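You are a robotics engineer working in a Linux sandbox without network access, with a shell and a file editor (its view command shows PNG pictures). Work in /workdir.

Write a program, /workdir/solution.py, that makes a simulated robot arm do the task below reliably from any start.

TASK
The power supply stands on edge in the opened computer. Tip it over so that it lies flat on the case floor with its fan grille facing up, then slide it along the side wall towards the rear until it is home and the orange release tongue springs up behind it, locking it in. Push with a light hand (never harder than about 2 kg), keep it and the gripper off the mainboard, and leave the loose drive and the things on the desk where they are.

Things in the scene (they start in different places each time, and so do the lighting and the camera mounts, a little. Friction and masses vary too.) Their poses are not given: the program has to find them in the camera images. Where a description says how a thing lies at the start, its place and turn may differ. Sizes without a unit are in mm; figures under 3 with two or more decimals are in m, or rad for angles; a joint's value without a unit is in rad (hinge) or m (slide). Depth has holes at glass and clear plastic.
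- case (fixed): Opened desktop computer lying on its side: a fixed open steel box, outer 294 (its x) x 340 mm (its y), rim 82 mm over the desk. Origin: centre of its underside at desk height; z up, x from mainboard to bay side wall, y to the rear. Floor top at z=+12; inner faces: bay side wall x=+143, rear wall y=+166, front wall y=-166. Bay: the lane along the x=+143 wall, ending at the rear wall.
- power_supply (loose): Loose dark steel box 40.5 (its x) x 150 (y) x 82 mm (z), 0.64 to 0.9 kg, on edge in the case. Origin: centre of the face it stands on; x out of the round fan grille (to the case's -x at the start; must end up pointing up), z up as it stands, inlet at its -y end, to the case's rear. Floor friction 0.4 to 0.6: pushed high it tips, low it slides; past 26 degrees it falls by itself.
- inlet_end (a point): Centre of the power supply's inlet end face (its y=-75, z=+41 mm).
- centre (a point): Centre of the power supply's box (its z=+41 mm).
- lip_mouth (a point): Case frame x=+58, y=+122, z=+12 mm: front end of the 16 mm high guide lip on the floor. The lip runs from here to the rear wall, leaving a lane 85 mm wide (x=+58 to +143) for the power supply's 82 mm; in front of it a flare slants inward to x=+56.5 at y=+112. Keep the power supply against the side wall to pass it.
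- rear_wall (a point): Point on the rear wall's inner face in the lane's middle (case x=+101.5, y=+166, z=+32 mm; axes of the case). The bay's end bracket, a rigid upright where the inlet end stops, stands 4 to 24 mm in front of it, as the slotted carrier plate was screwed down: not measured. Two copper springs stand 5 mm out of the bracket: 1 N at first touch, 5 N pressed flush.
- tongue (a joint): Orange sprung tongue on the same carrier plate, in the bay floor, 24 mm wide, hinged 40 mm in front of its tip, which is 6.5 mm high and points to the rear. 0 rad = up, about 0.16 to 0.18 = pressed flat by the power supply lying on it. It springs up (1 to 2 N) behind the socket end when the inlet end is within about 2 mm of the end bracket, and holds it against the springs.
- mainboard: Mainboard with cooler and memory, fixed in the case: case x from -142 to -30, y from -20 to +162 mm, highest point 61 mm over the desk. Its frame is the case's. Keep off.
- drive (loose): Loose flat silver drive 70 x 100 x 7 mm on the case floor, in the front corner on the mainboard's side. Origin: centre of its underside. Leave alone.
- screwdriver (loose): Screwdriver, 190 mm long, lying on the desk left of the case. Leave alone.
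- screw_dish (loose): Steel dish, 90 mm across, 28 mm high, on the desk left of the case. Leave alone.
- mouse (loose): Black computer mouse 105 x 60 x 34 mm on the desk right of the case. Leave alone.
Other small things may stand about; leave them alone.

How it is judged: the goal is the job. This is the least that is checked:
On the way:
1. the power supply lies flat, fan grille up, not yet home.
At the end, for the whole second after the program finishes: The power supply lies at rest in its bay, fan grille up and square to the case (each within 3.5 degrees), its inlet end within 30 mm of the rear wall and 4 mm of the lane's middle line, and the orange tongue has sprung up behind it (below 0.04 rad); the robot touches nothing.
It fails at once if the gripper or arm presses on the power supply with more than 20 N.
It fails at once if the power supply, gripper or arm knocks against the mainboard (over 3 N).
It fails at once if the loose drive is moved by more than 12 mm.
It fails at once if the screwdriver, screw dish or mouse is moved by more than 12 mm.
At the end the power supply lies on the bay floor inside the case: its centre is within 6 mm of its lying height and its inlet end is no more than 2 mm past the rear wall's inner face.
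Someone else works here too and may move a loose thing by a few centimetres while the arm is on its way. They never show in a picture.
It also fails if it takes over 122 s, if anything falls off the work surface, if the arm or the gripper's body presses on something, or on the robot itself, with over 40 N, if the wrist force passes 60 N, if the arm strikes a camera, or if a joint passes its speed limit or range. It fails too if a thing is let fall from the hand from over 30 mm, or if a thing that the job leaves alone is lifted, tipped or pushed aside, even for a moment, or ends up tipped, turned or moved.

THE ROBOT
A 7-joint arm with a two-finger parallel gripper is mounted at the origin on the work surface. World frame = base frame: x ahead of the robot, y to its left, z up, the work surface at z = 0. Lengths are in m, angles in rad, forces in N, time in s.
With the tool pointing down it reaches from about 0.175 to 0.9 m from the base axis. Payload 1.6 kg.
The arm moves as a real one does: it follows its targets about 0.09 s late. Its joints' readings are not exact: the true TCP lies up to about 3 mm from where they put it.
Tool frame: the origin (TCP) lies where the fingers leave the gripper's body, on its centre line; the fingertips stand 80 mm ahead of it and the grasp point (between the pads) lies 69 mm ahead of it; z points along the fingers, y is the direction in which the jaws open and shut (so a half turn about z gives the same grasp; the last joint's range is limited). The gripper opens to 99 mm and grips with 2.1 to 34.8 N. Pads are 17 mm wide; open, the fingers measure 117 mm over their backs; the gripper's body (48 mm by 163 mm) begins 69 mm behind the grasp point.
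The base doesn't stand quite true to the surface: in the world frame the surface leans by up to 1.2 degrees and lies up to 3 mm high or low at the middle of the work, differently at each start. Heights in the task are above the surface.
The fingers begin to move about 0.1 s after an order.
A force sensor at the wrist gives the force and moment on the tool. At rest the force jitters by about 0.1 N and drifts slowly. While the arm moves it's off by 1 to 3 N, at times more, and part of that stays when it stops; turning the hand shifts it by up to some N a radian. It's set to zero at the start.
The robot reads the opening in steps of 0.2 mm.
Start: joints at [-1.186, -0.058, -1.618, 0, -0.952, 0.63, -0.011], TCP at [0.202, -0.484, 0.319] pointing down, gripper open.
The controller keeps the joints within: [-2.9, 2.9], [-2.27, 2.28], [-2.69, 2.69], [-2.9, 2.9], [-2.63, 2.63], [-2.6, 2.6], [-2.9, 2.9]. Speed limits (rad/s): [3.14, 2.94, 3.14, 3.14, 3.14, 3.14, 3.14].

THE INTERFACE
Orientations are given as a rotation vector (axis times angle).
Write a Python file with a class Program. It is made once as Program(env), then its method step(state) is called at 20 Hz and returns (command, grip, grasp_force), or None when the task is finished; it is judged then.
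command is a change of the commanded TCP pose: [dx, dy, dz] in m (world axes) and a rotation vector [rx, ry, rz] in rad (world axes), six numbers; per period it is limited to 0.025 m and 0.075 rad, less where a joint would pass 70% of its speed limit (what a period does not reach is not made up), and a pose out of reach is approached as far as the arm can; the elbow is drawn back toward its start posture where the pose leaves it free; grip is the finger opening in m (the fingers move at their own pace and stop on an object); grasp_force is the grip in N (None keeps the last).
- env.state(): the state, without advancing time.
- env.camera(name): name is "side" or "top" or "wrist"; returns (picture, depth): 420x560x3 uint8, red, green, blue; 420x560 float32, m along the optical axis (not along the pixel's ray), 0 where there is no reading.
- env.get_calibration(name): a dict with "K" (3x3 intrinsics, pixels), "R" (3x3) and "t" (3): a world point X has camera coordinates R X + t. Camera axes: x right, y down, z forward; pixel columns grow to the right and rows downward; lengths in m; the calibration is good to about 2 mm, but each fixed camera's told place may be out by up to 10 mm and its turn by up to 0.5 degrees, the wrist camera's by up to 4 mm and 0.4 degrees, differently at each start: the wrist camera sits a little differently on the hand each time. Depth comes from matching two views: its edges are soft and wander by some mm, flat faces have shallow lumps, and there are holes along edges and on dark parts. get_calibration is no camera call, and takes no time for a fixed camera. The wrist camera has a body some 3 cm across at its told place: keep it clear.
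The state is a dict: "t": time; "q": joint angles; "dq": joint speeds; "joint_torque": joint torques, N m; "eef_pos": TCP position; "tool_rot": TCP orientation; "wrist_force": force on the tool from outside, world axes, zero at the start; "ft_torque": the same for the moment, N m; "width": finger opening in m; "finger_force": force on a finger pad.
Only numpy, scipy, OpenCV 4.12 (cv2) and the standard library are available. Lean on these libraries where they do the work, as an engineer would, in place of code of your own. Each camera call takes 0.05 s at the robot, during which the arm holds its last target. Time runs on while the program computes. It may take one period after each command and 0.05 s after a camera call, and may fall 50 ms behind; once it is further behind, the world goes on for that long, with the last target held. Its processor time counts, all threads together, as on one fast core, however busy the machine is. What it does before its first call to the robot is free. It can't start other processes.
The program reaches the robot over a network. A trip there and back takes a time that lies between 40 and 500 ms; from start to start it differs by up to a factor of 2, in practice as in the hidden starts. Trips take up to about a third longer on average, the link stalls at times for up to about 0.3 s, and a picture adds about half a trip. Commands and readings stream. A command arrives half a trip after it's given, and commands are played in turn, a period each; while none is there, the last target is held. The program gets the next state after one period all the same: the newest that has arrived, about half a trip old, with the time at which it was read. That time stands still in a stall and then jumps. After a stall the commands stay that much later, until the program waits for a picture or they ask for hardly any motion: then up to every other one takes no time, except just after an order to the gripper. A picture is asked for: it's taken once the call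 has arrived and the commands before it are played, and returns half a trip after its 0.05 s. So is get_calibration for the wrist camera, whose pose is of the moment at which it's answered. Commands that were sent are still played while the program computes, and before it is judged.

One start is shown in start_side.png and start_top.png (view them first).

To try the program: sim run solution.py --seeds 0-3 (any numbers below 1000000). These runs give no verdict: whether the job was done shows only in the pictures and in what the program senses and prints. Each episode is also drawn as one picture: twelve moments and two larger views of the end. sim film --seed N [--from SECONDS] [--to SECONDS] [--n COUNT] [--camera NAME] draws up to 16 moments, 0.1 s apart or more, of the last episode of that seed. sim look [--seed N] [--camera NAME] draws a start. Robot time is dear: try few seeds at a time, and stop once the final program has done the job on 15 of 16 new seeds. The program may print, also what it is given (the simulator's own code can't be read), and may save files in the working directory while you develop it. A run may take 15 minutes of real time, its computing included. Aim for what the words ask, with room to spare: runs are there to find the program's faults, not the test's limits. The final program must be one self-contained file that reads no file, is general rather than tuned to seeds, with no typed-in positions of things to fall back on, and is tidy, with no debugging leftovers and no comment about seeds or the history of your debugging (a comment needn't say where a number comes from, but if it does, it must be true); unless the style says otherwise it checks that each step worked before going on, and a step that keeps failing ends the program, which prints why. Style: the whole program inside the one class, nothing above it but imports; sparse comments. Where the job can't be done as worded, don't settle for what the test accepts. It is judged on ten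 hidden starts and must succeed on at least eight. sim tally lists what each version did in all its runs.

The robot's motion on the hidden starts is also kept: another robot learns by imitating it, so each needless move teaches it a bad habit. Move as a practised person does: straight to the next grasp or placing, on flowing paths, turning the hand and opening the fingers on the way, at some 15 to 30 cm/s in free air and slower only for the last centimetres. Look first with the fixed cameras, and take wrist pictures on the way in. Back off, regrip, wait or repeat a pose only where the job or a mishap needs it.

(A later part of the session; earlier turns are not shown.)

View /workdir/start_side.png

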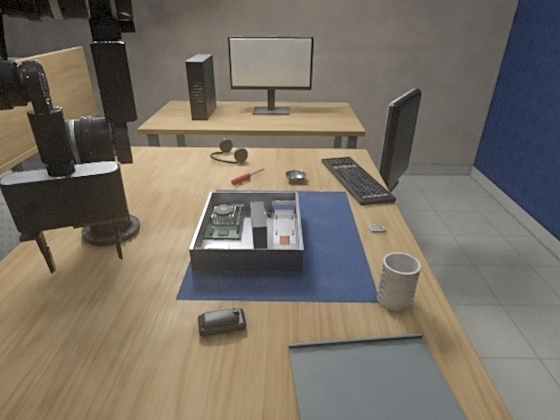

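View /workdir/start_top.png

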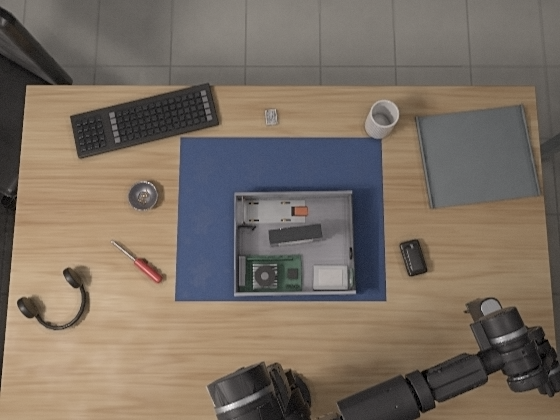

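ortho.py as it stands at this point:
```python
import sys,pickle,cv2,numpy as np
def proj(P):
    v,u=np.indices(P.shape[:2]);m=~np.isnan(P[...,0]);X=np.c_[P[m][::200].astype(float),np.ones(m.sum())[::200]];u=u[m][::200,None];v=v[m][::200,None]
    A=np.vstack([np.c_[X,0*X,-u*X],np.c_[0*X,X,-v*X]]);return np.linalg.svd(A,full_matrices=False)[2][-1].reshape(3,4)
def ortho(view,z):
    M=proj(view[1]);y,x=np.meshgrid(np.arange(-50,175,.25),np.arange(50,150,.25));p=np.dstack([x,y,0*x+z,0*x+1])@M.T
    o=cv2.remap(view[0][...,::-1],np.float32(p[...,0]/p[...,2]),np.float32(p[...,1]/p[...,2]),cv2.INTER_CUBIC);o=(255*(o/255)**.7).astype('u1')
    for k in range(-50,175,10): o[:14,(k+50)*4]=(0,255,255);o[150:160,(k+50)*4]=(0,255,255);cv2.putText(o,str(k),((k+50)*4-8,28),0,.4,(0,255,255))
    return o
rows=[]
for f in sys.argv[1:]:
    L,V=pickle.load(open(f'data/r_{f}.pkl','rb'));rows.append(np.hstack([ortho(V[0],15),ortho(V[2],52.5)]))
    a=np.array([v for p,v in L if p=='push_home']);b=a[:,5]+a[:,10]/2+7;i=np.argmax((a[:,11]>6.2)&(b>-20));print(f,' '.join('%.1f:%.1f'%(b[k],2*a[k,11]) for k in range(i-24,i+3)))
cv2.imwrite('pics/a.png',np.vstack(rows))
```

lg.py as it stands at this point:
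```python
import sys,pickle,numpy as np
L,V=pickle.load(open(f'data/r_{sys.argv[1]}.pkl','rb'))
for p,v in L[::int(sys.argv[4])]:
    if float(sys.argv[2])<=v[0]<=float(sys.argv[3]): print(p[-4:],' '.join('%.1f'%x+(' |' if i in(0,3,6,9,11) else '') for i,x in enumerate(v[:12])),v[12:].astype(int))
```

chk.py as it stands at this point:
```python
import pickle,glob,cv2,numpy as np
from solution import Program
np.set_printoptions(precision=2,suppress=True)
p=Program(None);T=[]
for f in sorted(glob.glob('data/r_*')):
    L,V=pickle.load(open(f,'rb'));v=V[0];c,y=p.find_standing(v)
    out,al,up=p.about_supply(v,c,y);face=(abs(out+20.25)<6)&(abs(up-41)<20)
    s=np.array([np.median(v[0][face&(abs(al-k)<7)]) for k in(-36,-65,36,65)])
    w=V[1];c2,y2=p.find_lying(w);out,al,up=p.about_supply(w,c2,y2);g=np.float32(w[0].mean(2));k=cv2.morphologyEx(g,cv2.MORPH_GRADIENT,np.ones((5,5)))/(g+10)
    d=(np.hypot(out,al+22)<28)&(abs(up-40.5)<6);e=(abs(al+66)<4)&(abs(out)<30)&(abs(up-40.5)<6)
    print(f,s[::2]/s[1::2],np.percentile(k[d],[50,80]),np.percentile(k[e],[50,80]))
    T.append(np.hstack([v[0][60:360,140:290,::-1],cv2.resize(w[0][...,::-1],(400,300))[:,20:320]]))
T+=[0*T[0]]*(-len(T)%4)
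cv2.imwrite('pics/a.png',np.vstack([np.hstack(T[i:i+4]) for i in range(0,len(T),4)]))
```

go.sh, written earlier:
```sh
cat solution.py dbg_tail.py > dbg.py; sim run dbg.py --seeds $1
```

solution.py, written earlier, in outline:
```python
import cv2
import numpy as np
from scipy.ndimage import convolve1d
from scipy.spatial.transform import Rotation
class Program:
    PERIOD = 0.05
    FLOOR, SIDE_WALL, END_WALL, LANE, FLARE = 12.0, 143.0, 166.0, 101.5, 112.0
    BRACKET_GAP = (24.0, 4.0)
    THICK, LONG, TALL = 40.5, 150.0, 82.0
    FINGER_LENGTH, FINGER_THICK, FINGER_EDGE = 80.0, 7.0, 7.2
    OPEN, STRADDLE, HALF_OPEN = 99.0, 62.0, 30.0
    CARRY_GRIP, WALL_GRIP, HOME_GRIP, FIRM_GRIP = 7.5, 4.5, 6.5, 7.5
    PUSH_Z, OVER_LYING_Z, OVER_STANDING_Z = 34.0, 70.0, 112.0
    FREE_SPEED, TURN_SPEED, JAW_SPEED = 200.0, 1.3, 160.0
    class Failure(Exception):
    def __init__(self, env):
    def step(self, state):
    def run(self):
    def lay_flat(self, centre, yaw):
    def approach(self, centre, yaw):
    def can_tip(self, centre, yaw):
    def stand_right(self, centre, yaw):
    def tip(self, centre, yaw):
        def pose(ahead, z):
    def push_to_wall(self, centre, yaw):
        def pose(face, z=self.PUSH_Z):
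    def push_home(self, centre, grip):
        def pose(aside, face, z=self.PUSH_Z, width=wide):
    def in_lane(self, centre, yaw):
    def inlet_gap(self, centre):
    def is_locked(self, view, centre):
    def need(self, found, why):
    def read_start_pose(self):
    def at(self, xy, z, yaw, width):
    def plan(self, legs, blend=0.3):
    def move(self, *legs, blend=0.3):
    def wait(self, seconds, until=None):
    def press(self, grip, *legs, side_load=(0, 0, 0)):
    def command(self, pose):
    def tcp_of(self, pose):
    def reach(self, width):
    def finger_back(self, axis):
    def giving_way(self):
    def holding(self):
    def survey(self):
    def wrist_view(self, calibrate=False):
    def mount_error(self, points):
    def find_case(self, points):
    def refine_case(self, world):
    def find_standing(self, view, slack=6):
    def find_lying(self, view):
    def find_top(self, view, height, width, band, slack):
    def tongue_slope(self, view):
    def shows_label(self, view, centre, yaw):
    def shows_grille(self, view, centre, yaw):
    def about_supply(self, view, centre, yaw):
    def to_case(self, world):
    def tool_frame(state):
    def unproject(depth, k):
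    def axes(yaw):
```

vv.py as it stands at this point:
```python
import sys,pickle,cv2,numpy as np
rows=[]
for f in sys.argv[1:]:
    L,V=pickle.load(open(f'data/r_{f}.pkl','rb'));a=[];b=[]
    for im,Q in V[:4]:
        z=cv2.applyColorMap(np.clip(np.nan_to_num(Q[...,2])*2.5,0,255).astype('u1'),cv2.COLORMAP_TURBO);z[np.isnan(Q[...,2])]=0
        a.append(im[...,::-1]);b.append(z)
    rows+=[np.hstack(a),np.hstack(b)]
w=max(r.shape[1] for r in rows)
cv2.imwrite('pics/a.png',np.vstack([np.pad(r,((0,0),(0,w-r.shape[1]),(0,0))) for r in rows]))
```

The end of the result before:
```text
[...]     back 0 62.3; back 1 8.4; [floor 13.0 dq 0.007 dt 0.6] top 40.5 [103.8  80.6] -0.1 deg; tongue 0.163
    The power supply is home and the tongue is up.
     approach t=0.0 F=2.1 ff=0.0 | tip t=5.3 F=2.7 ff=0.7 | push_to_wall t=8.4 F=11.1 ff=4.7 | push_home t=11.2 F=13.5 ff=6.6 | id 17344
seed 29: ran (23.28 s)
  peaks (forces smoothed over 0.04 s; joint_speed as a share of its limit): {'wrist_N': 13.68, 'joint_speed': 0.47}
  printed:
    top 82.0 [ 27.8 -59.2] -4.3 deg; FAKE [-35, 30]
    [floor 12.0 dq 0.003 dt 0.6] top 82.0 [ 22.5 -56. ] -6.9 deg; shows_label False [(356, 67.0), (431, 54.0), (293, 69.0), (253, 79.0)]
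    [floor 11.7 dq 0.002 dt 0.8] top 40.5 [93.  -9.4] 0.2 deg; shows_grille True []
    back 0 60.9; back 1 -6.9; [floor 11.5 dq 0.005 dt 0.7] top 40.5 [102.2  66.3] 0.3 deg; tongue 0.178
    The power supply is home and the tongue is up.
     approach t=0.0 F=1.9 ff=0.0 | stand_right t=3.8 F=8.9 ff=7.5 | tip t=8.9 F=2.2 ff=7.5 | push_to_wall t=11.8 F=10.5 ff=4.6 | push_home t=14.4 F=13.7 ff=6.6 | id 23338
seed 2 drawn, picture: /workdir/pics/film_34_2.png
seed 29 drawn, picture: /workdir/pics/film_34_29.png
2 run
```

```bash
cd /workdir; cat > ends.py <<'E'
import sys,re,cv2,numpy as np
a=[]
for s,f in re.findall(r'seed (\d+) drawn, picture: (\S+)',open(sys.argv[1]).read()):
    x=cv2.resize(cv2.imread(f)[675:],(1000,375));cv2.putText(x,s,(5,45),0,.8,(0,255,255),2);a.append(x)
a+=[0*a[0]]*(len(a)%2)
cv2.imwrite('pics/a.png',np.vstack([np.hstack(a[i:i+2]) for i in range(0,len(a),2)]))
E
sim run solution.py --seeds 2000-2007 | tee b1.txt; python3 ends.py b1.txt
```

View /workdir/pics/a.png

```text
seed 2000: ran (18.74 s, 0.05 s of it while the program computed)
  peaks (forces smoothed over 0.04 s; joint_speed as a share of its limit): {'wrist_N': 13.25, 'joint_speed': 0.45}
  printed:
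    The power supply is home and the tongue is up.
seed 2001: ran (23.45 s)
  peaks (forces smoothed over 0.04 s; joint_speed as a share of its limit): {'wrist_N': 13.12, 'joint_speed': 0.46}
  printed:
    The power supply is home and the tongue is up.
seed 2002: ran (19.1 s, 0.05 s of it while the program computed)
  peaks (forces smoothed over 0.04 s; joint_speed as a share of its limit): {'wrist_N': 13.31, 'joint_speed': 0.46}
  printed:
    The power supply is home and the tongue is up.
seed 2003: ran (9.52 s, 0.05 s of it while the program computed)
  peaks (forces smoothed over 0.04 s; joint_speed as a share of its limit): {'wrist_N': 1.98, 'joint_speed': 0.24}
  printed:
    Giving up: the power supply lies flat, but no grille shows on top
seed 2004: ran (18.22 s)
  peaks (forces smoothed over 0.04 s; joint_speed as a share of its limit): {'wrist_N': 13.14, 'joint_speed': 0.46}
  printed:
    The power supply is home and the tongue is up.
seed 2005: ran (18.53 s, 0.05 s of it while the program computed)
  peaks (forces smoothed over 0.04 s; joint_speed as a share of its limit): {'wrist_N': 13.28, 'joint_speed': 0.46}
  printed:
    The power supply is home and the tongue is up.
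seed 2006: ran (22.77 s)
  peaks (forces smoothed over 0.04 s; joint_speed as a share of its limit): {'wrist_N': 15.52, 'joint_speed': 0.46}
  printed:
    Giving up: the power supply stops 7 mm from the rear wall without locking
seed 2007: ran (24.34 s)
  peaks (forces smoothed over 0.04 s; joint_speed as a share of its limit): {'wrist_N': 13.25, 'joint_speed': 0.46}
  printed:
    The power supply is home and the tongue is up.
seed 2000 drawn, picture: /workdir/pics/film_42_2000.png
seed 2001 drawn, picture: /workdir/pics/film_42_2001.png
seed 2002 drawn, picture: /workdir/pics/film_42_2002.png
seed 2003 drawn, picture: /workdir/pics/film_42_2003.png
seed 2004 drawn, picture: /workdir/pics/film_42_2004.png
seed 2005 drawn, picture: /workdir/pics/film_42_2005.png
seed 2006 drawn, picture: /workdir/pics/film_42_2006.png
seed 2007 drawn, picture: /workdir/pics/film_42_2007.png
8 run
```

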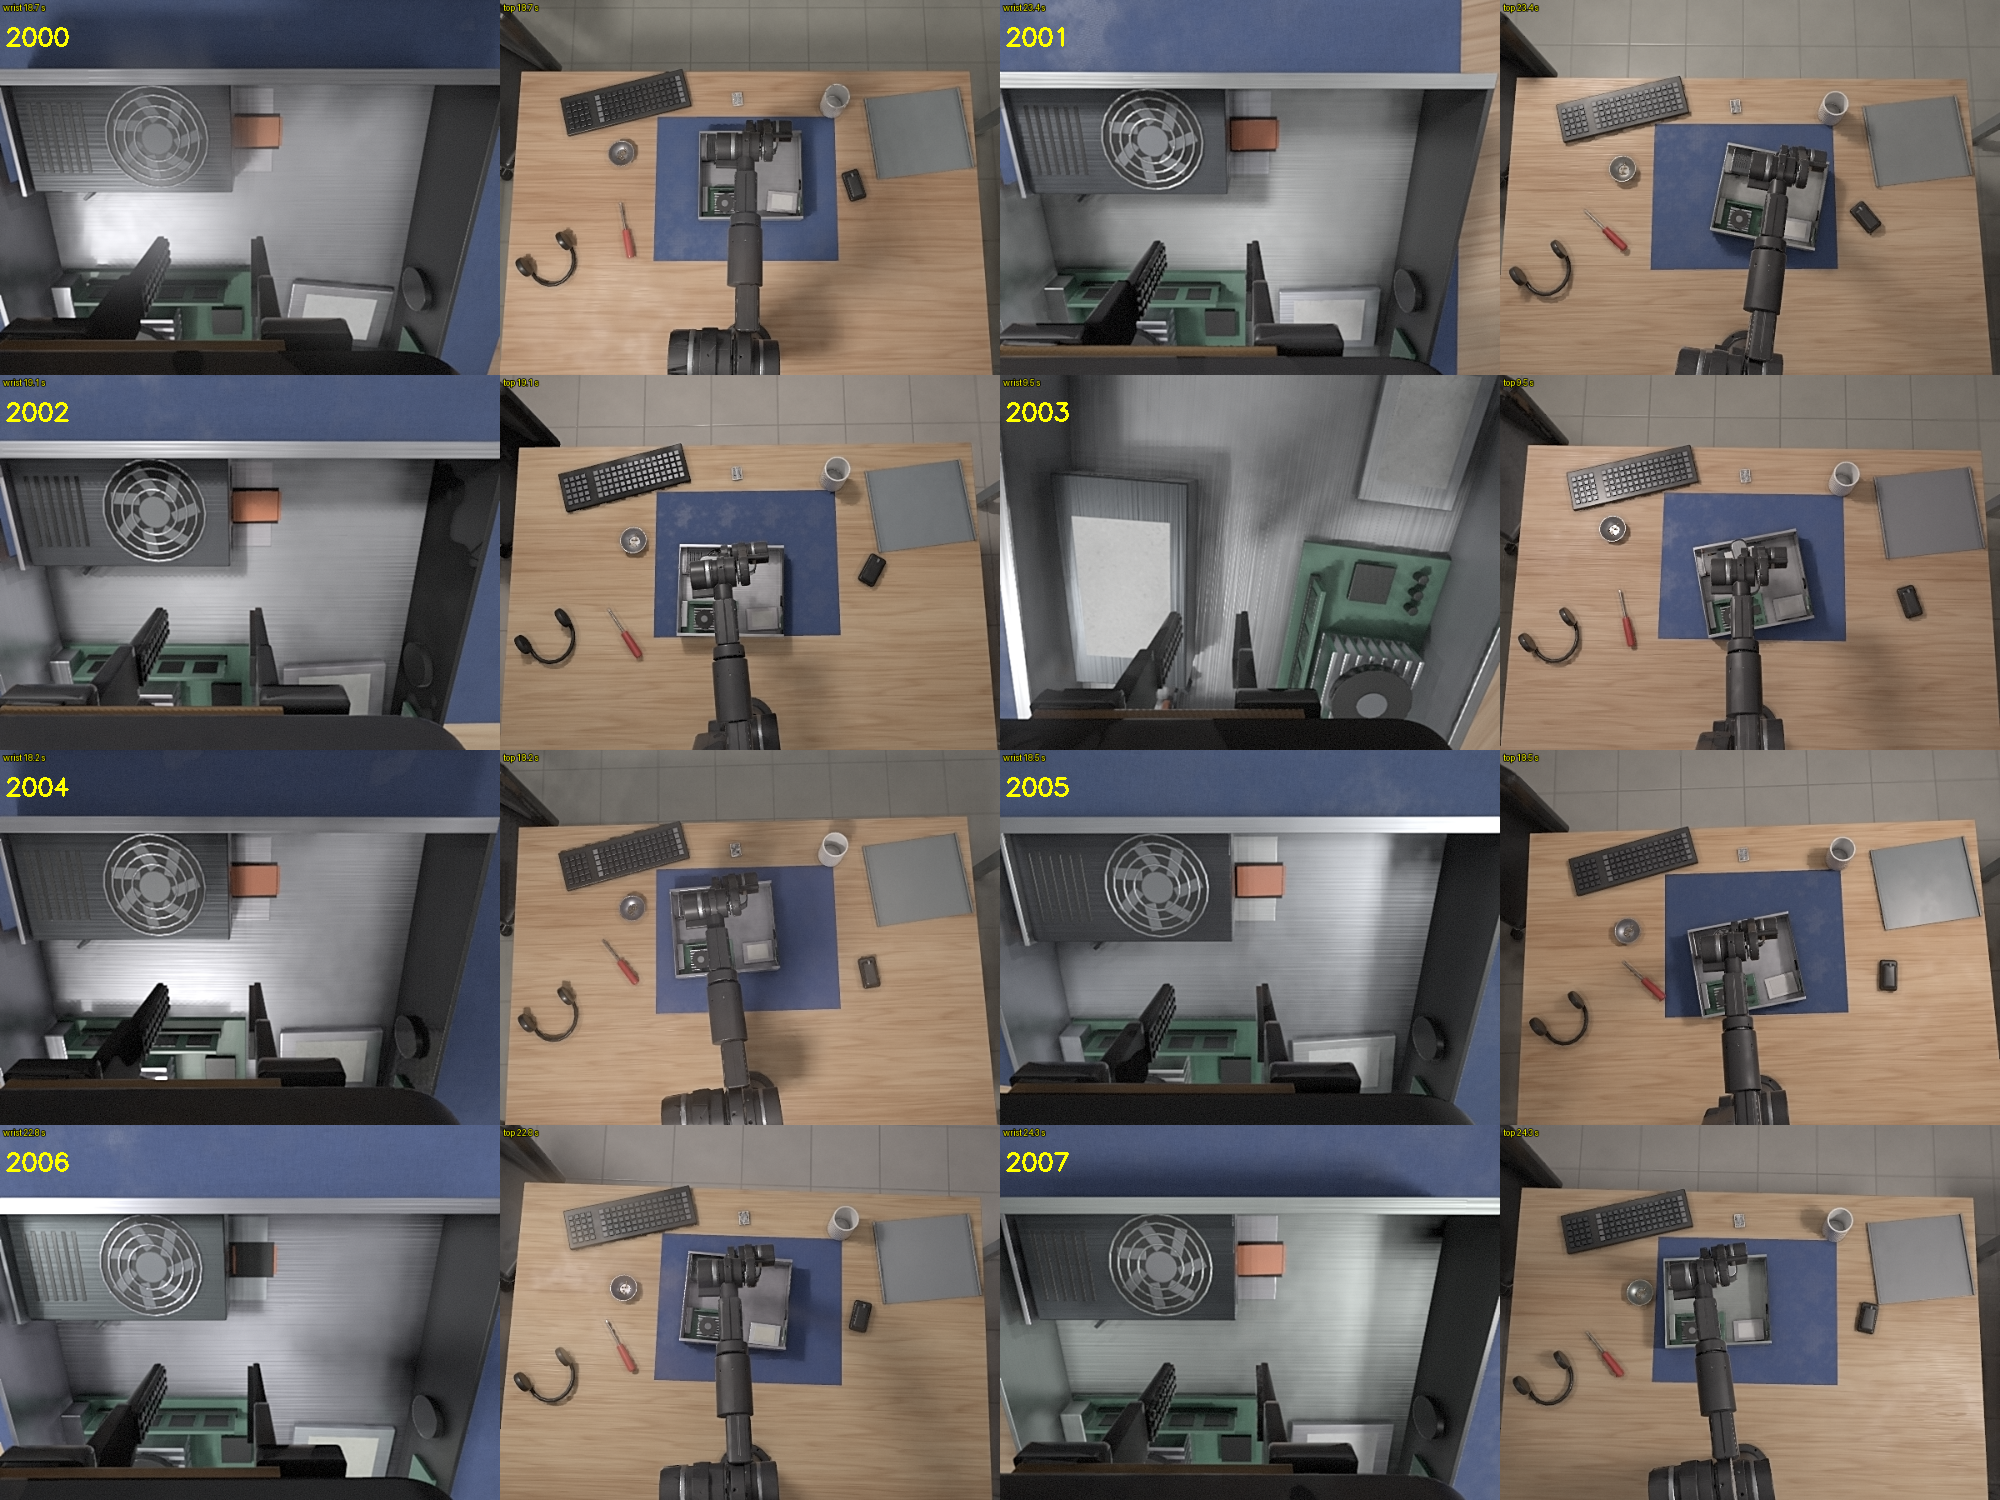

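```bash
cd /workdir; sh go.sh 2003,2006 | tee o.txt; ids=$(grep -o 'id [0-9]*' o.txt | cut -d' ' -f2); python3 ortho.py $(echo $ids | cut -d' ' -f2) 10841 4139; cp pics/a.png pics/b.png; python3 - $ids <<'E'
import sys,pickle,cv2,numpy as np
L,V=pickle.load(open(f'data/r_{sys.argv[1]}.pkl','rb'))
cv2.imwrite('pics/a.png',cv2.resize(V[0][0][60:380,100:380,::-1],None,fx=3,fy=3,interpolation=cv2.INTER_CUBIC))
E
```

View /workdir/pics/a.png

View /workdir/pics/b.png

```text
seed 2003: ran (9.47 s)
  peaks (forces smoothed over 0.04 s; joint_speed as a share of its limit): {'wrist_N': 2.11, 'joint_speed': 0.24}
  printed:
    top 82.0 [28.9 15.7] 5.5 deg; [floor 12.0 dq 0.003 dt 0.9] top 82.0 [26.9 19.1] 7.3 deg; shows_label False [(205, 98.0), (222, 65.0), (151, 94.0), (107, 97.0)]
    [floor 12.2 dq 0.002 dt 0.8] top 40.5 [90.4 23.8] 3.1 deg; shows_grille False []
    Giving up: the power supply lies flat, but no grille shows on top
     approach t=0.0 F=1.9 ff=0.0 | tip t=3.7 F=2.3 ff=0.9 | id 9830
seed 2006: ran (22.77 s, 0.05 s of it while the program computed)
  peaks (forces smoothed over 0.04 s; joint_speed as a share of its limit): {'wrist_N': 15.61, 'joint_speed': 0.46}
  printed:
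    top 82.0 [11.2 17.1] 1.3 deg; [floor 12.0 dq 0.007 dt 0.5] top 82.0 [14.3 15.6] -0.3 deg; shows_label False [(123, 67.0), (174, 76.0), (116, 79.0), (82, 89.0)]
    [floor 11.9 dq 0.004 dt 0.5] top 40.5 [75.  15.3] -0.4 deg; shows_grille True []
    back 0 60.6; back 1 9.7; [floor 10.0 dq 0.002 dt 0.5] top 40.5 [102.5  84.3] -0.1 deg; tongue 0.000
    back 1 9.8; [floor 11.9 dq 0.006 dt 0.5] top 40.5 [102.2  84.4] 0.1 deg; tongue 0.000
    Giving up: the power supply stops 7 mm from the rear wall without locking
     approach t=0.0 F=2.0 ff=0.0 | tip t=3.8 F=2.1 ff=0.7 | push_to_wall t=7.0 F=3.9 ff=1.6 | push_home t=9.5 F=16.0 ff=7.6 | id 15848
seed 2003 drawn, picture: /workdir/pics/film_44_2003.png
seed 2006 drawn, picture: /workdir/pics/film_44_2006.png
2 run
15848 -5.4:5.4 -4.7:5.4 -4.2:5.3 -3.4:5.3 -2.7:5.2 -1.5:5.2 -0.8:5.2 -0.4:5.1 0.1:5.1 0.9:5.1 1.6:5.1 2.4:5.1 3.1:5.1 4.5:4.4 5.3:4.3 6.0:4.3 6.8:4.3 7.2:5.8 7.6:6.2 8.1:6.8 8.3:7.0 8.3:7.0 9.1:7.9 9.6:8.4 9.7:13.0 9.7:13.0 9.7:13.0
10841 -3.4:4.3 -2.6:4.4 -1.9:4.5 -1.1:4.5 -1.0:4.5 -1.0:4.5 -0.6:4.5 0.1:4.5 0.8:4.5 2.8:4.6 3.5:4.6 4.5:4.0 5.4:4.0 5.5:4.0 5.5:4.0 5.5:4.0 5.5:4.0 8.9:7.5 9.4:8.0 9.7:10.2 9.7:10.2 9.7:10.0 9.7:10.1 9.8:11.6 9.8:13.1 9.7:13.0 9.8:13.0
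4139 -6.4:3.8 -5.6:3.7 -5.5:3.7 -4.8:3.8 -4.1:3.8 -3.3:3.8 -2.0:3.9 -1.2:3.9 -0.4:4.0 0.1:4.0 0.8:4.1 1.6:4.1 2.1:4.2 3.8:3.7 4.5:4.2 5.0:4.3 5.2:4.4 5.9:4.7 6.5:6.4 7.1:7.1 7.2:7.2 7.7:7.7 8.2:8.3 8.7:8.9 9.6:13.0 9.7:13.1 9.6:13.1
```

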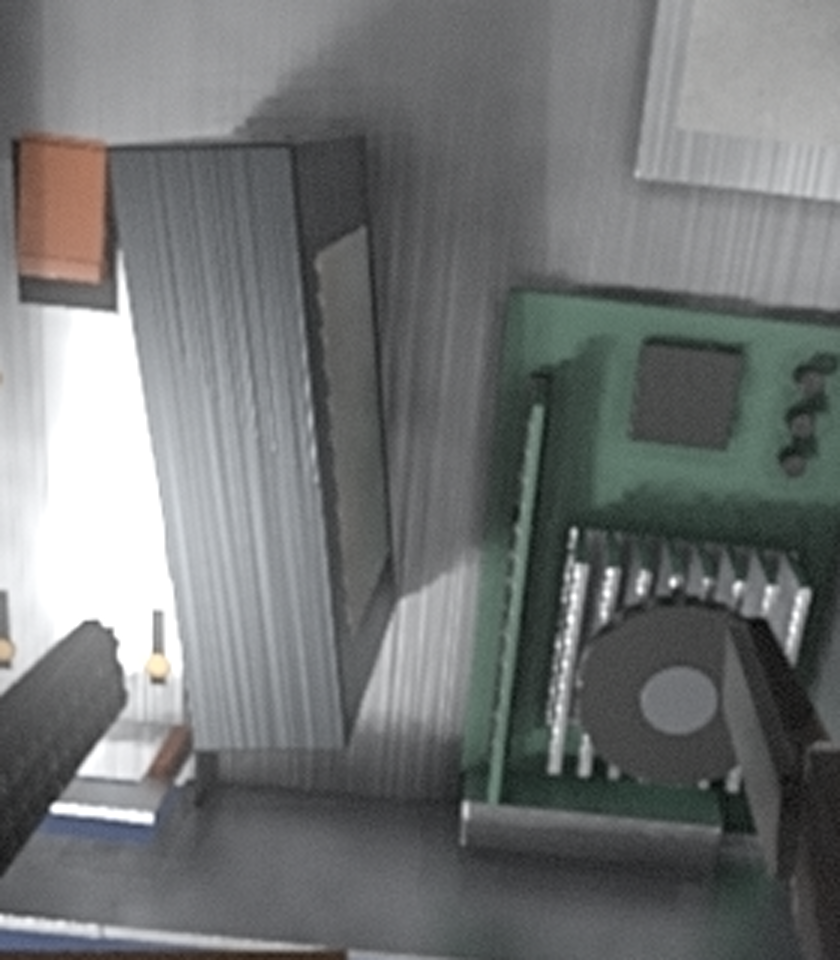

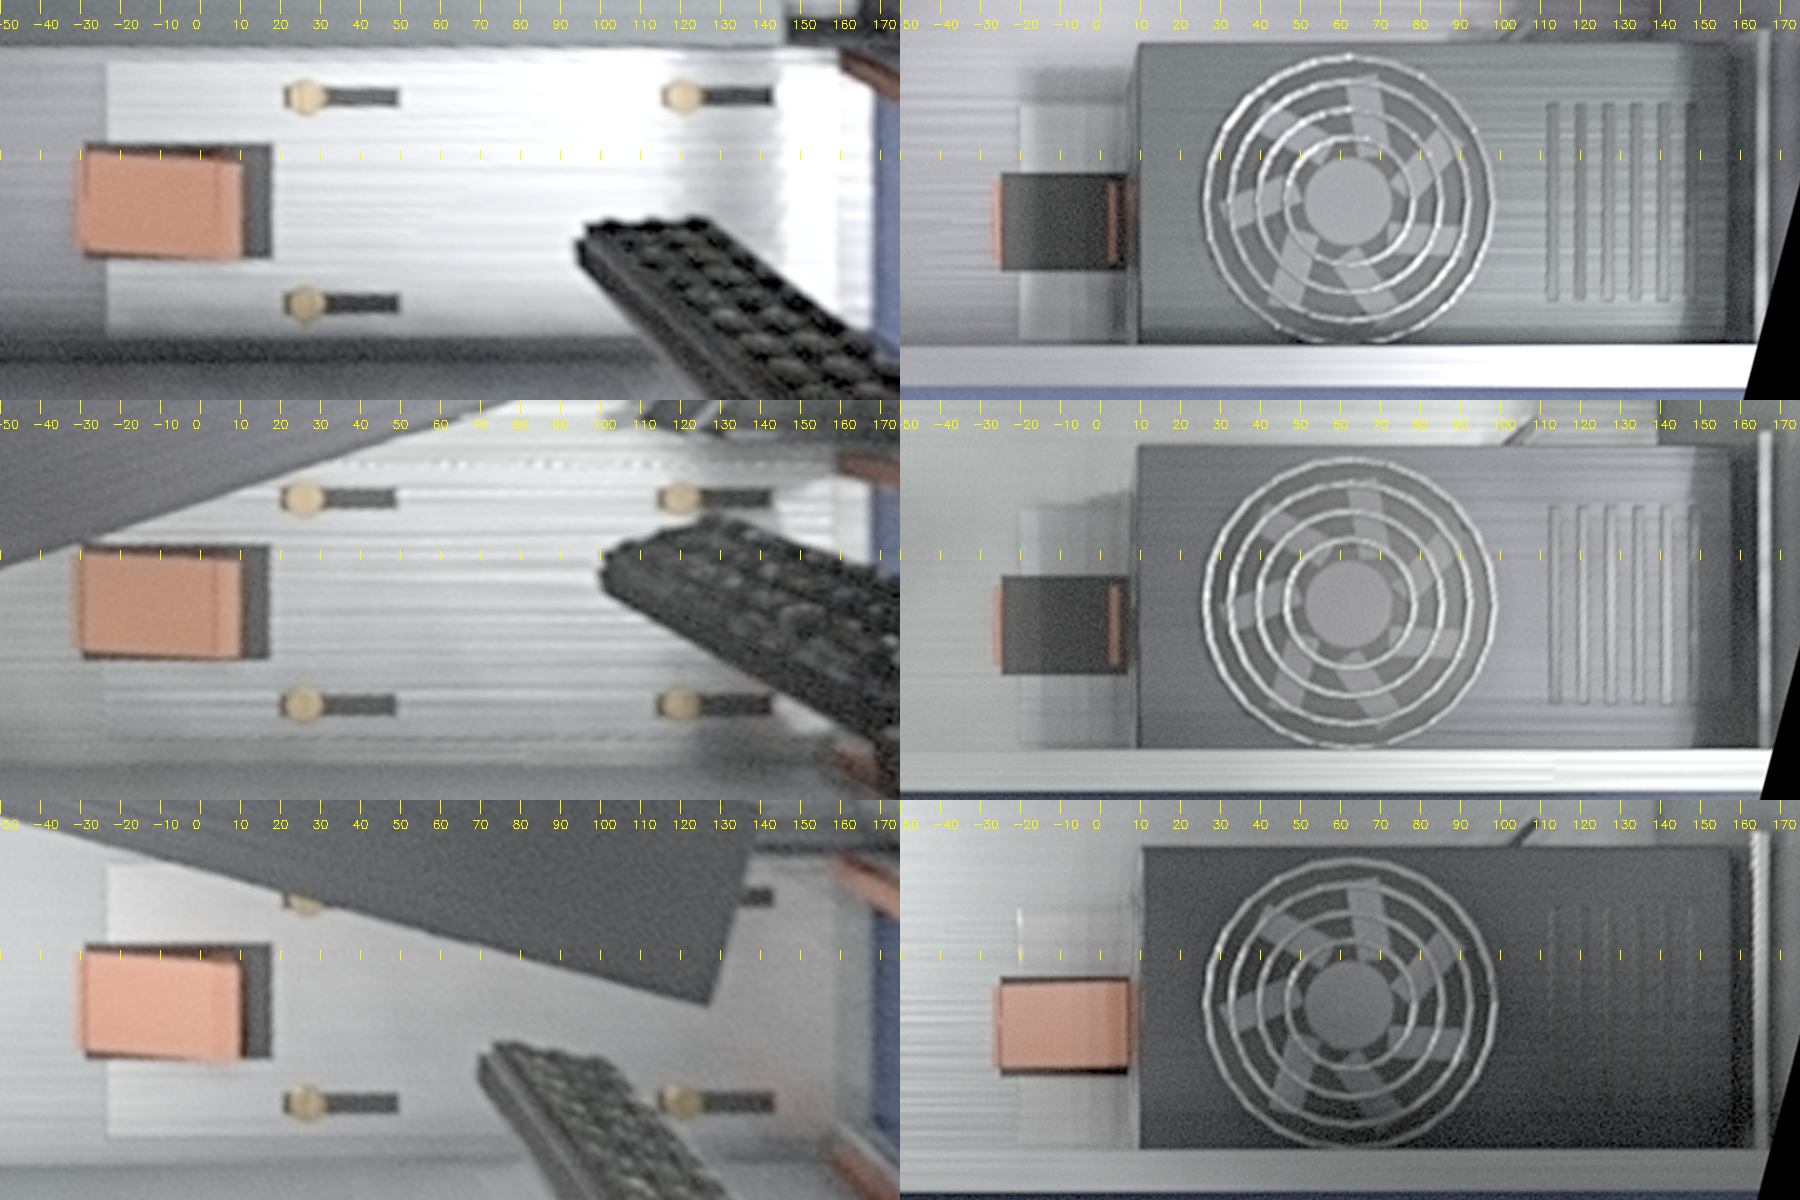

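```bash
cd /workdir; python3 lg.py 15848 14.2 16 2; echo; python3 lg.py 10841 25.5 34 5; cat > chk.py <<'E'
import pickle,glob,cv2,numpy as np
from solution import Program
np.set_printoptions(precision=3,suppress=True,linewidth=200)
p=Program(None);T=[]
def proj(P):
    v,u=np.indices(P.shape[:2]);m=~np.isnan(P[...,0]);X=np.c_[P[m][::200].astype(float),np.ones(m.sum())[::200]];u=u[m][::200,None];v=v[m][::200,None]
    A=np.vstack([np.c_[X,0*X,-u*X],np.c_[0*X,X,-v*X]]);return np.linalg.svd(A,full_matrices=False)[2][-1].reshape(3,4)
for f in sorted(glob.glob('data/r_*')):
    L,V=pickle.load(open(f,'rb'));v=V[0];c,y=p.find_standing(v)
    al,up=np.meshgrid(np.arange(-75,75.),np.arange(82,0.,-1));xy=c+np.dstack([0*al-20.25,al])@p.axes(y);q=np.dstack([xy,up+12,0*al+1])@proj(v[1]).T
    F=cv2.remap(v[0],np.float32(q[...,0]/q[...,2]),np.float32(q[...,1]/q[...,2]),cv2.INTER_LINEAR)
    t=cv2.resize(F[...,::-1],None,fx=3,fy=3);cv2.putText(t,f[7:-4],(3,15),0,.5,(0,255,255));T.append(t)
    out,al,up=p.about_supply(v,c,y);face=(abs(out+20.25)<6)&(abs(up-41)<20)
    im=np.float32(v[0]);g=im.mean(2);k=cv2.morphologyEx(g,cv2.MORPH_GRADIENT,np.ones((7,3)))/(g+10)
    w=np.log((im[...,0]+1)/(im[...,2]+1))
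    d=face&(abs(al+20)<20)&(abs(up-41)<15)
    s=np.array([np.median(g[face&(abs(al-k_)<7)]) for k_ in(-36,-65,36,65)])
    print(f,s[::2]/s[1::2],'rough',np.percentile(k[d],[30,50]),'warm %.3f'%(w[face&(abs(al)<42)].mean()-w[face&(abs(abs(al)-64)<8)].mean()))
T+=[0*T[0]]*(-len(T)%4)
cv2.imwrite('pics/a.png',np.vstack([np.hstack(T[i:i+4]) for i in range(0,len(T),4)]))
E
python3 chk.py
```

View /workdir/pics/a.png

```text
home 14.2 | 92.5 -17.0 33.0 | 91.9 -25.8 33.6 | -2.6 -5.5 -0.3 | 43.9 2.6 | [-904  428   69]
home 14.3 | 92.4 -15.5 33.0 | 91.9 -23.6 33.6 | -2.4 -4.6 -0.4 | 43.9 2.2 | [-777  408   64]
home 14.4 | 92.4 -14.0 33.0 | 91.8 -22.2 33.6 | -2.2 -4.6 -0.6 | 43.9 2.2 | [-781  380   61]
home 14.5 | 92.4 -12.5 33.0 | 91.8 -21.3 33.5 | -2.4 -6.4 -0.4 | 43.9 3.1 | [-1090   422    76]
home 14.6 | 92.4 -11.0 33.0 | 91.8 -20.7 33.5 | -2.5 -7.6 -0.3 | 43.9 3.5 | [-1234   456    77]
home 14.7 | 92.3 -9.5 33.0 | 91.8 -19.8 33.5 | -2.4 -8.0 -0.2 | 43.9 3.9 | [-1380   453    74]
home 14.8 | 92.3 -8.0 33.0 | 91.8 -19.2 33.6 | -2.8 -13.4 0.3 | 43.9 6.5 | [-2259   459    74]
home 14.9 | 92.3 -8.4 33.0 | 91.8 -17.9 33.6 | -2.9 -13.1 0.1 | 41.2 6.5 | [-2252   470    77]
home 15.0 | 92.3 -10.5 33.1 | 91.7 -17.3 33.6 | -2.9 -13.3 0.2 | 40.1 6.5 | [-2249   461    67]
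home 15.1 | 92.4 -15.4 33.3 | 91.7 -15.8 33.6 | -2.6 -13.2 0.0 | 37.1 6.5 | [-2252   457    60]
home 15.2 | 92.4 -21.8 34.0 | 91.7 -14.2 33.6 | -2.5 -13.3 0.1 | 33.8 6.5 | [-2257   435    53]
home 15.3 | 92.5 -27.6 37.3 | 91.7 -12.5 33.5 | -2.5 -12.9 -0.3 | 30.6 6.5 | [-2247   421    55]
home 15.4 | 92.4 -31.0 45.8 | 91.7 -12.0 33.5 | -2.7 -13.4 0.1 | 29.2 6.5 | [-2249   427    50]
home 15.5 | 91.4 -31.2 58.7 | 91.7 -12.9 33.5 | -2.3 -12.8 0.9 | 31.3 6.5 | [-2215   463    54]
home 15.7 | 87.3 -26.8 72.6 | 91.8 -17.7 33.6 | -2.5 -7.3 -1.6 | 40.5 3.4 | [-1277   405    58]
home 15.8 | 79.7 -17.6 85.6 | 93.1 -20.2 34.5 | -0.0 0.7 0.0 | 43.6 0.0 | [33 -5  2]
home 15.8 | 70.1 -5.9 98.0 | 93.6 -25.7 37.6 | 0.4 0.1 -0.2 | 43.9 0.0 | [ -6 -11   3]
home 15.9 | 61.2 5.1 109.2 | 92.9 -27.4 39.3 | 0.1 -0.2 -0.2 | 43.9 0.0 | [-13  12  -1]
home 15.9 | 55.2 12.4 116.6 | 92.9 -27.4 39.3 | 0.1 -0.2 -0.2 | 43.9 0.0 | [-13  12  -1]

home 25.8 | 101.5 -23.3 34.0 | 99.0 -26.8 70.0 | 0.7 -0.5 1.0 | 44.1 0.0 | [-18 -23  -4]
home 25.9 | 101.5 -18.3 34.0 | 102.2 -28.9 53.9 | 0.3 -0.5 0.1 | 44.1 0.0 | [ -3 -14  -7]
home 26.3 | 101.5 -13.3 34.0 | 101.2 -24.9 34.1 | 0.2 -0.2 -0.1 | 44.1 0.0 | [  3 -11  -5]
home 26.5 | 101.5 -10.1 34.0 | 101.8 -20.1 34.6 | 0.7 -0.1 -0.1 | 44.1 0.0 | [ 0  1 -5]
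home 26.8 | 101.5 -10.0 34.0 | 101.8 -19.1 34.8 | -1.2 -13.5 1.9 | 43.9 6.6 | [-2257   250    30]
home 26.9 | 101.5 -10.0 34.0 | 101.8 -18.3 34.9 | -1.2 -15.3 1.6 | 42.1 7.5 | [-2578   234    23]
home 27.2 | 101.5 -10.0 34.0 | 101.7 -16.3 34.8 | -0.7 -15.2 1.4 | 38.2 7.5 | [-2586   186    20]
home 27.5 | 101.5 -10.0 34.0 | 101.7 -16.4 34.8 | -0.7 -15.3 1.7 | 38.2 7.5 | [-2585   182    18]
home 28.3 | 101.2 -10.0 34.0 | 101.7 -16.4 34.8 | -0.6 -15.3 2.2 | 38.2 7.5 | [-2562   179     7]
home 28.6 | 99.6 -10.0 34.0 | 101.7 -16.3 34.8 | -0.8 -15.4 2.2 | 38.2 7.5 | [-2571   176     6]
home 28.9 | 99.5 -10.0 34.0 | 101.7 -16.3 34.9 | -0.6 -15.5 0.7 | 38.2 7.5 | [-2596   164     8]
home 29.1 | 99.5 -10.0 34.0 | 101.7 -16.3 35.2 | 1.8 -15.5 -0.1 | 38.5 7.5 | [-2613  -226   -51]
home 29.4 | 99.5 -10.0 34.0 | 101.7 -16.3 35.6 | 2.0 -15.3 -0.2 | 38.5 7.5 | [-2627  -321   -63]
home 30.3 | 100.1 -10.0 34.0 | 101.7 -16.3 35.6 | 1.9 -15.2 -0.2 | 38.5 7.5 | [-2627  -283   -68]
home 30.6 | 102.5 -10.0 34.0 | 101.7 -16.3 35.6 | 1.8 -15.4 -0.2 | 38.5 7.5 | [-2627  -284   -68]
home 30.8 | 103.5 -10.0 34.0 | 101.7 -16.3 35.6 | 1.7 -15.4 -0.0 | 38.5 7.5 | [-2621  -217   -67]
home 31.1 | 103.5 -10.0 34.0 | 101.7 -16.4 35.0 | -2.3 -15.7 2.0 | 38.2 7.5 | [-2575   476    57]
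home 31.3 | 103.5 -10.0 34.0 | 101.7 -16.4 34.8 | -4.5 -15.2 3.4 | 38.2 7.6 | [-2532   842   123]
home 32.2 | 103.4 -10.0 33.9 | 101.7 -16.4 34.8 | -4.4 -15.2 3.6 | 38.2 7.6 | [-2540   834   115]
home 32.4 | 102.0 -10.0 32.9 | 101.7 -16.4 34.8 | -4.5 -15.2 3.6 | 38.2 7.6 | [-2535   830   118]
home 32.7 | 101.5 -10.0 32.5 | 101.7 -16.4 34.8 | -4.5 -15.4 3.5 | 38.2 7.6 | [-2529   815   118]
home 32.9 | 101.5 -10.0 32.5 | 101.7 -16.4 34.8 | -4.1 -15.2 5.5 | 38.2 7.6 | [-2489   785   115]
home 33.2 | 101.5 -10.0 32.5 | 101.7 -16.4 34.8 | -2.4 -15.3 6.4 | 38.2 7.7 | [-2456   490    65]
data/r_10841.pkl [1.416 1.424] rough [0.053 0.058] warm 0.037
data/r_109.pkl [1.02  1.083] rough [0.25  0.319] warm 0.005
data/r_12970.pkl [0.929 0.941] rough [0.287 0.396] warm 0.006
data/r_13605.pkl [0.975 0.953] rough [0.305 0.38 ] warm -0.001
data/r_1480.pkl [1.333 1.485] rough [0.064 0.077] warm 0.020
data/r_15848.pkl [0.886 0.891] rough [0.365 0.493] warm -0.020
data/r_17344.pkl [2.589 0.999] rough [0.302 0.326] warm 0.011
data/r_20898.pkl [1.    0.631] rough [0.393 0.5  ] warm -0.018
data/r_21658.pkl [1.015 1.   ] rough [0.255 0.331] warm 0.006
data/r_22073.pkl [0.959 1.023] rough [0.29  0.399] warm -0.003
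data/r_23338.pkl [1.227 0.866] rough [0.316 0.442] warm 0.005
data/r_24717.pkl [1.65  1.474] rough [0.064 0.074] warm 0.034
data/r_3315.pkl [0.954 1.052] rough [0.274 0.369] warm -0.002
data/r_3395.pkl [0.905 0.701] rough [0.325 0.389] warm 0.002
data/r_4139.pkl [1.399 1.412] rough [0.03  0.033] warm 0.022
data/r_6677.pkl [1.53  1.555] rough [0.026 0.03 ] warm 0.040
data/r_9830.pkl [1.503 0.969] rough [0.083 0.095] warm 0.035
```

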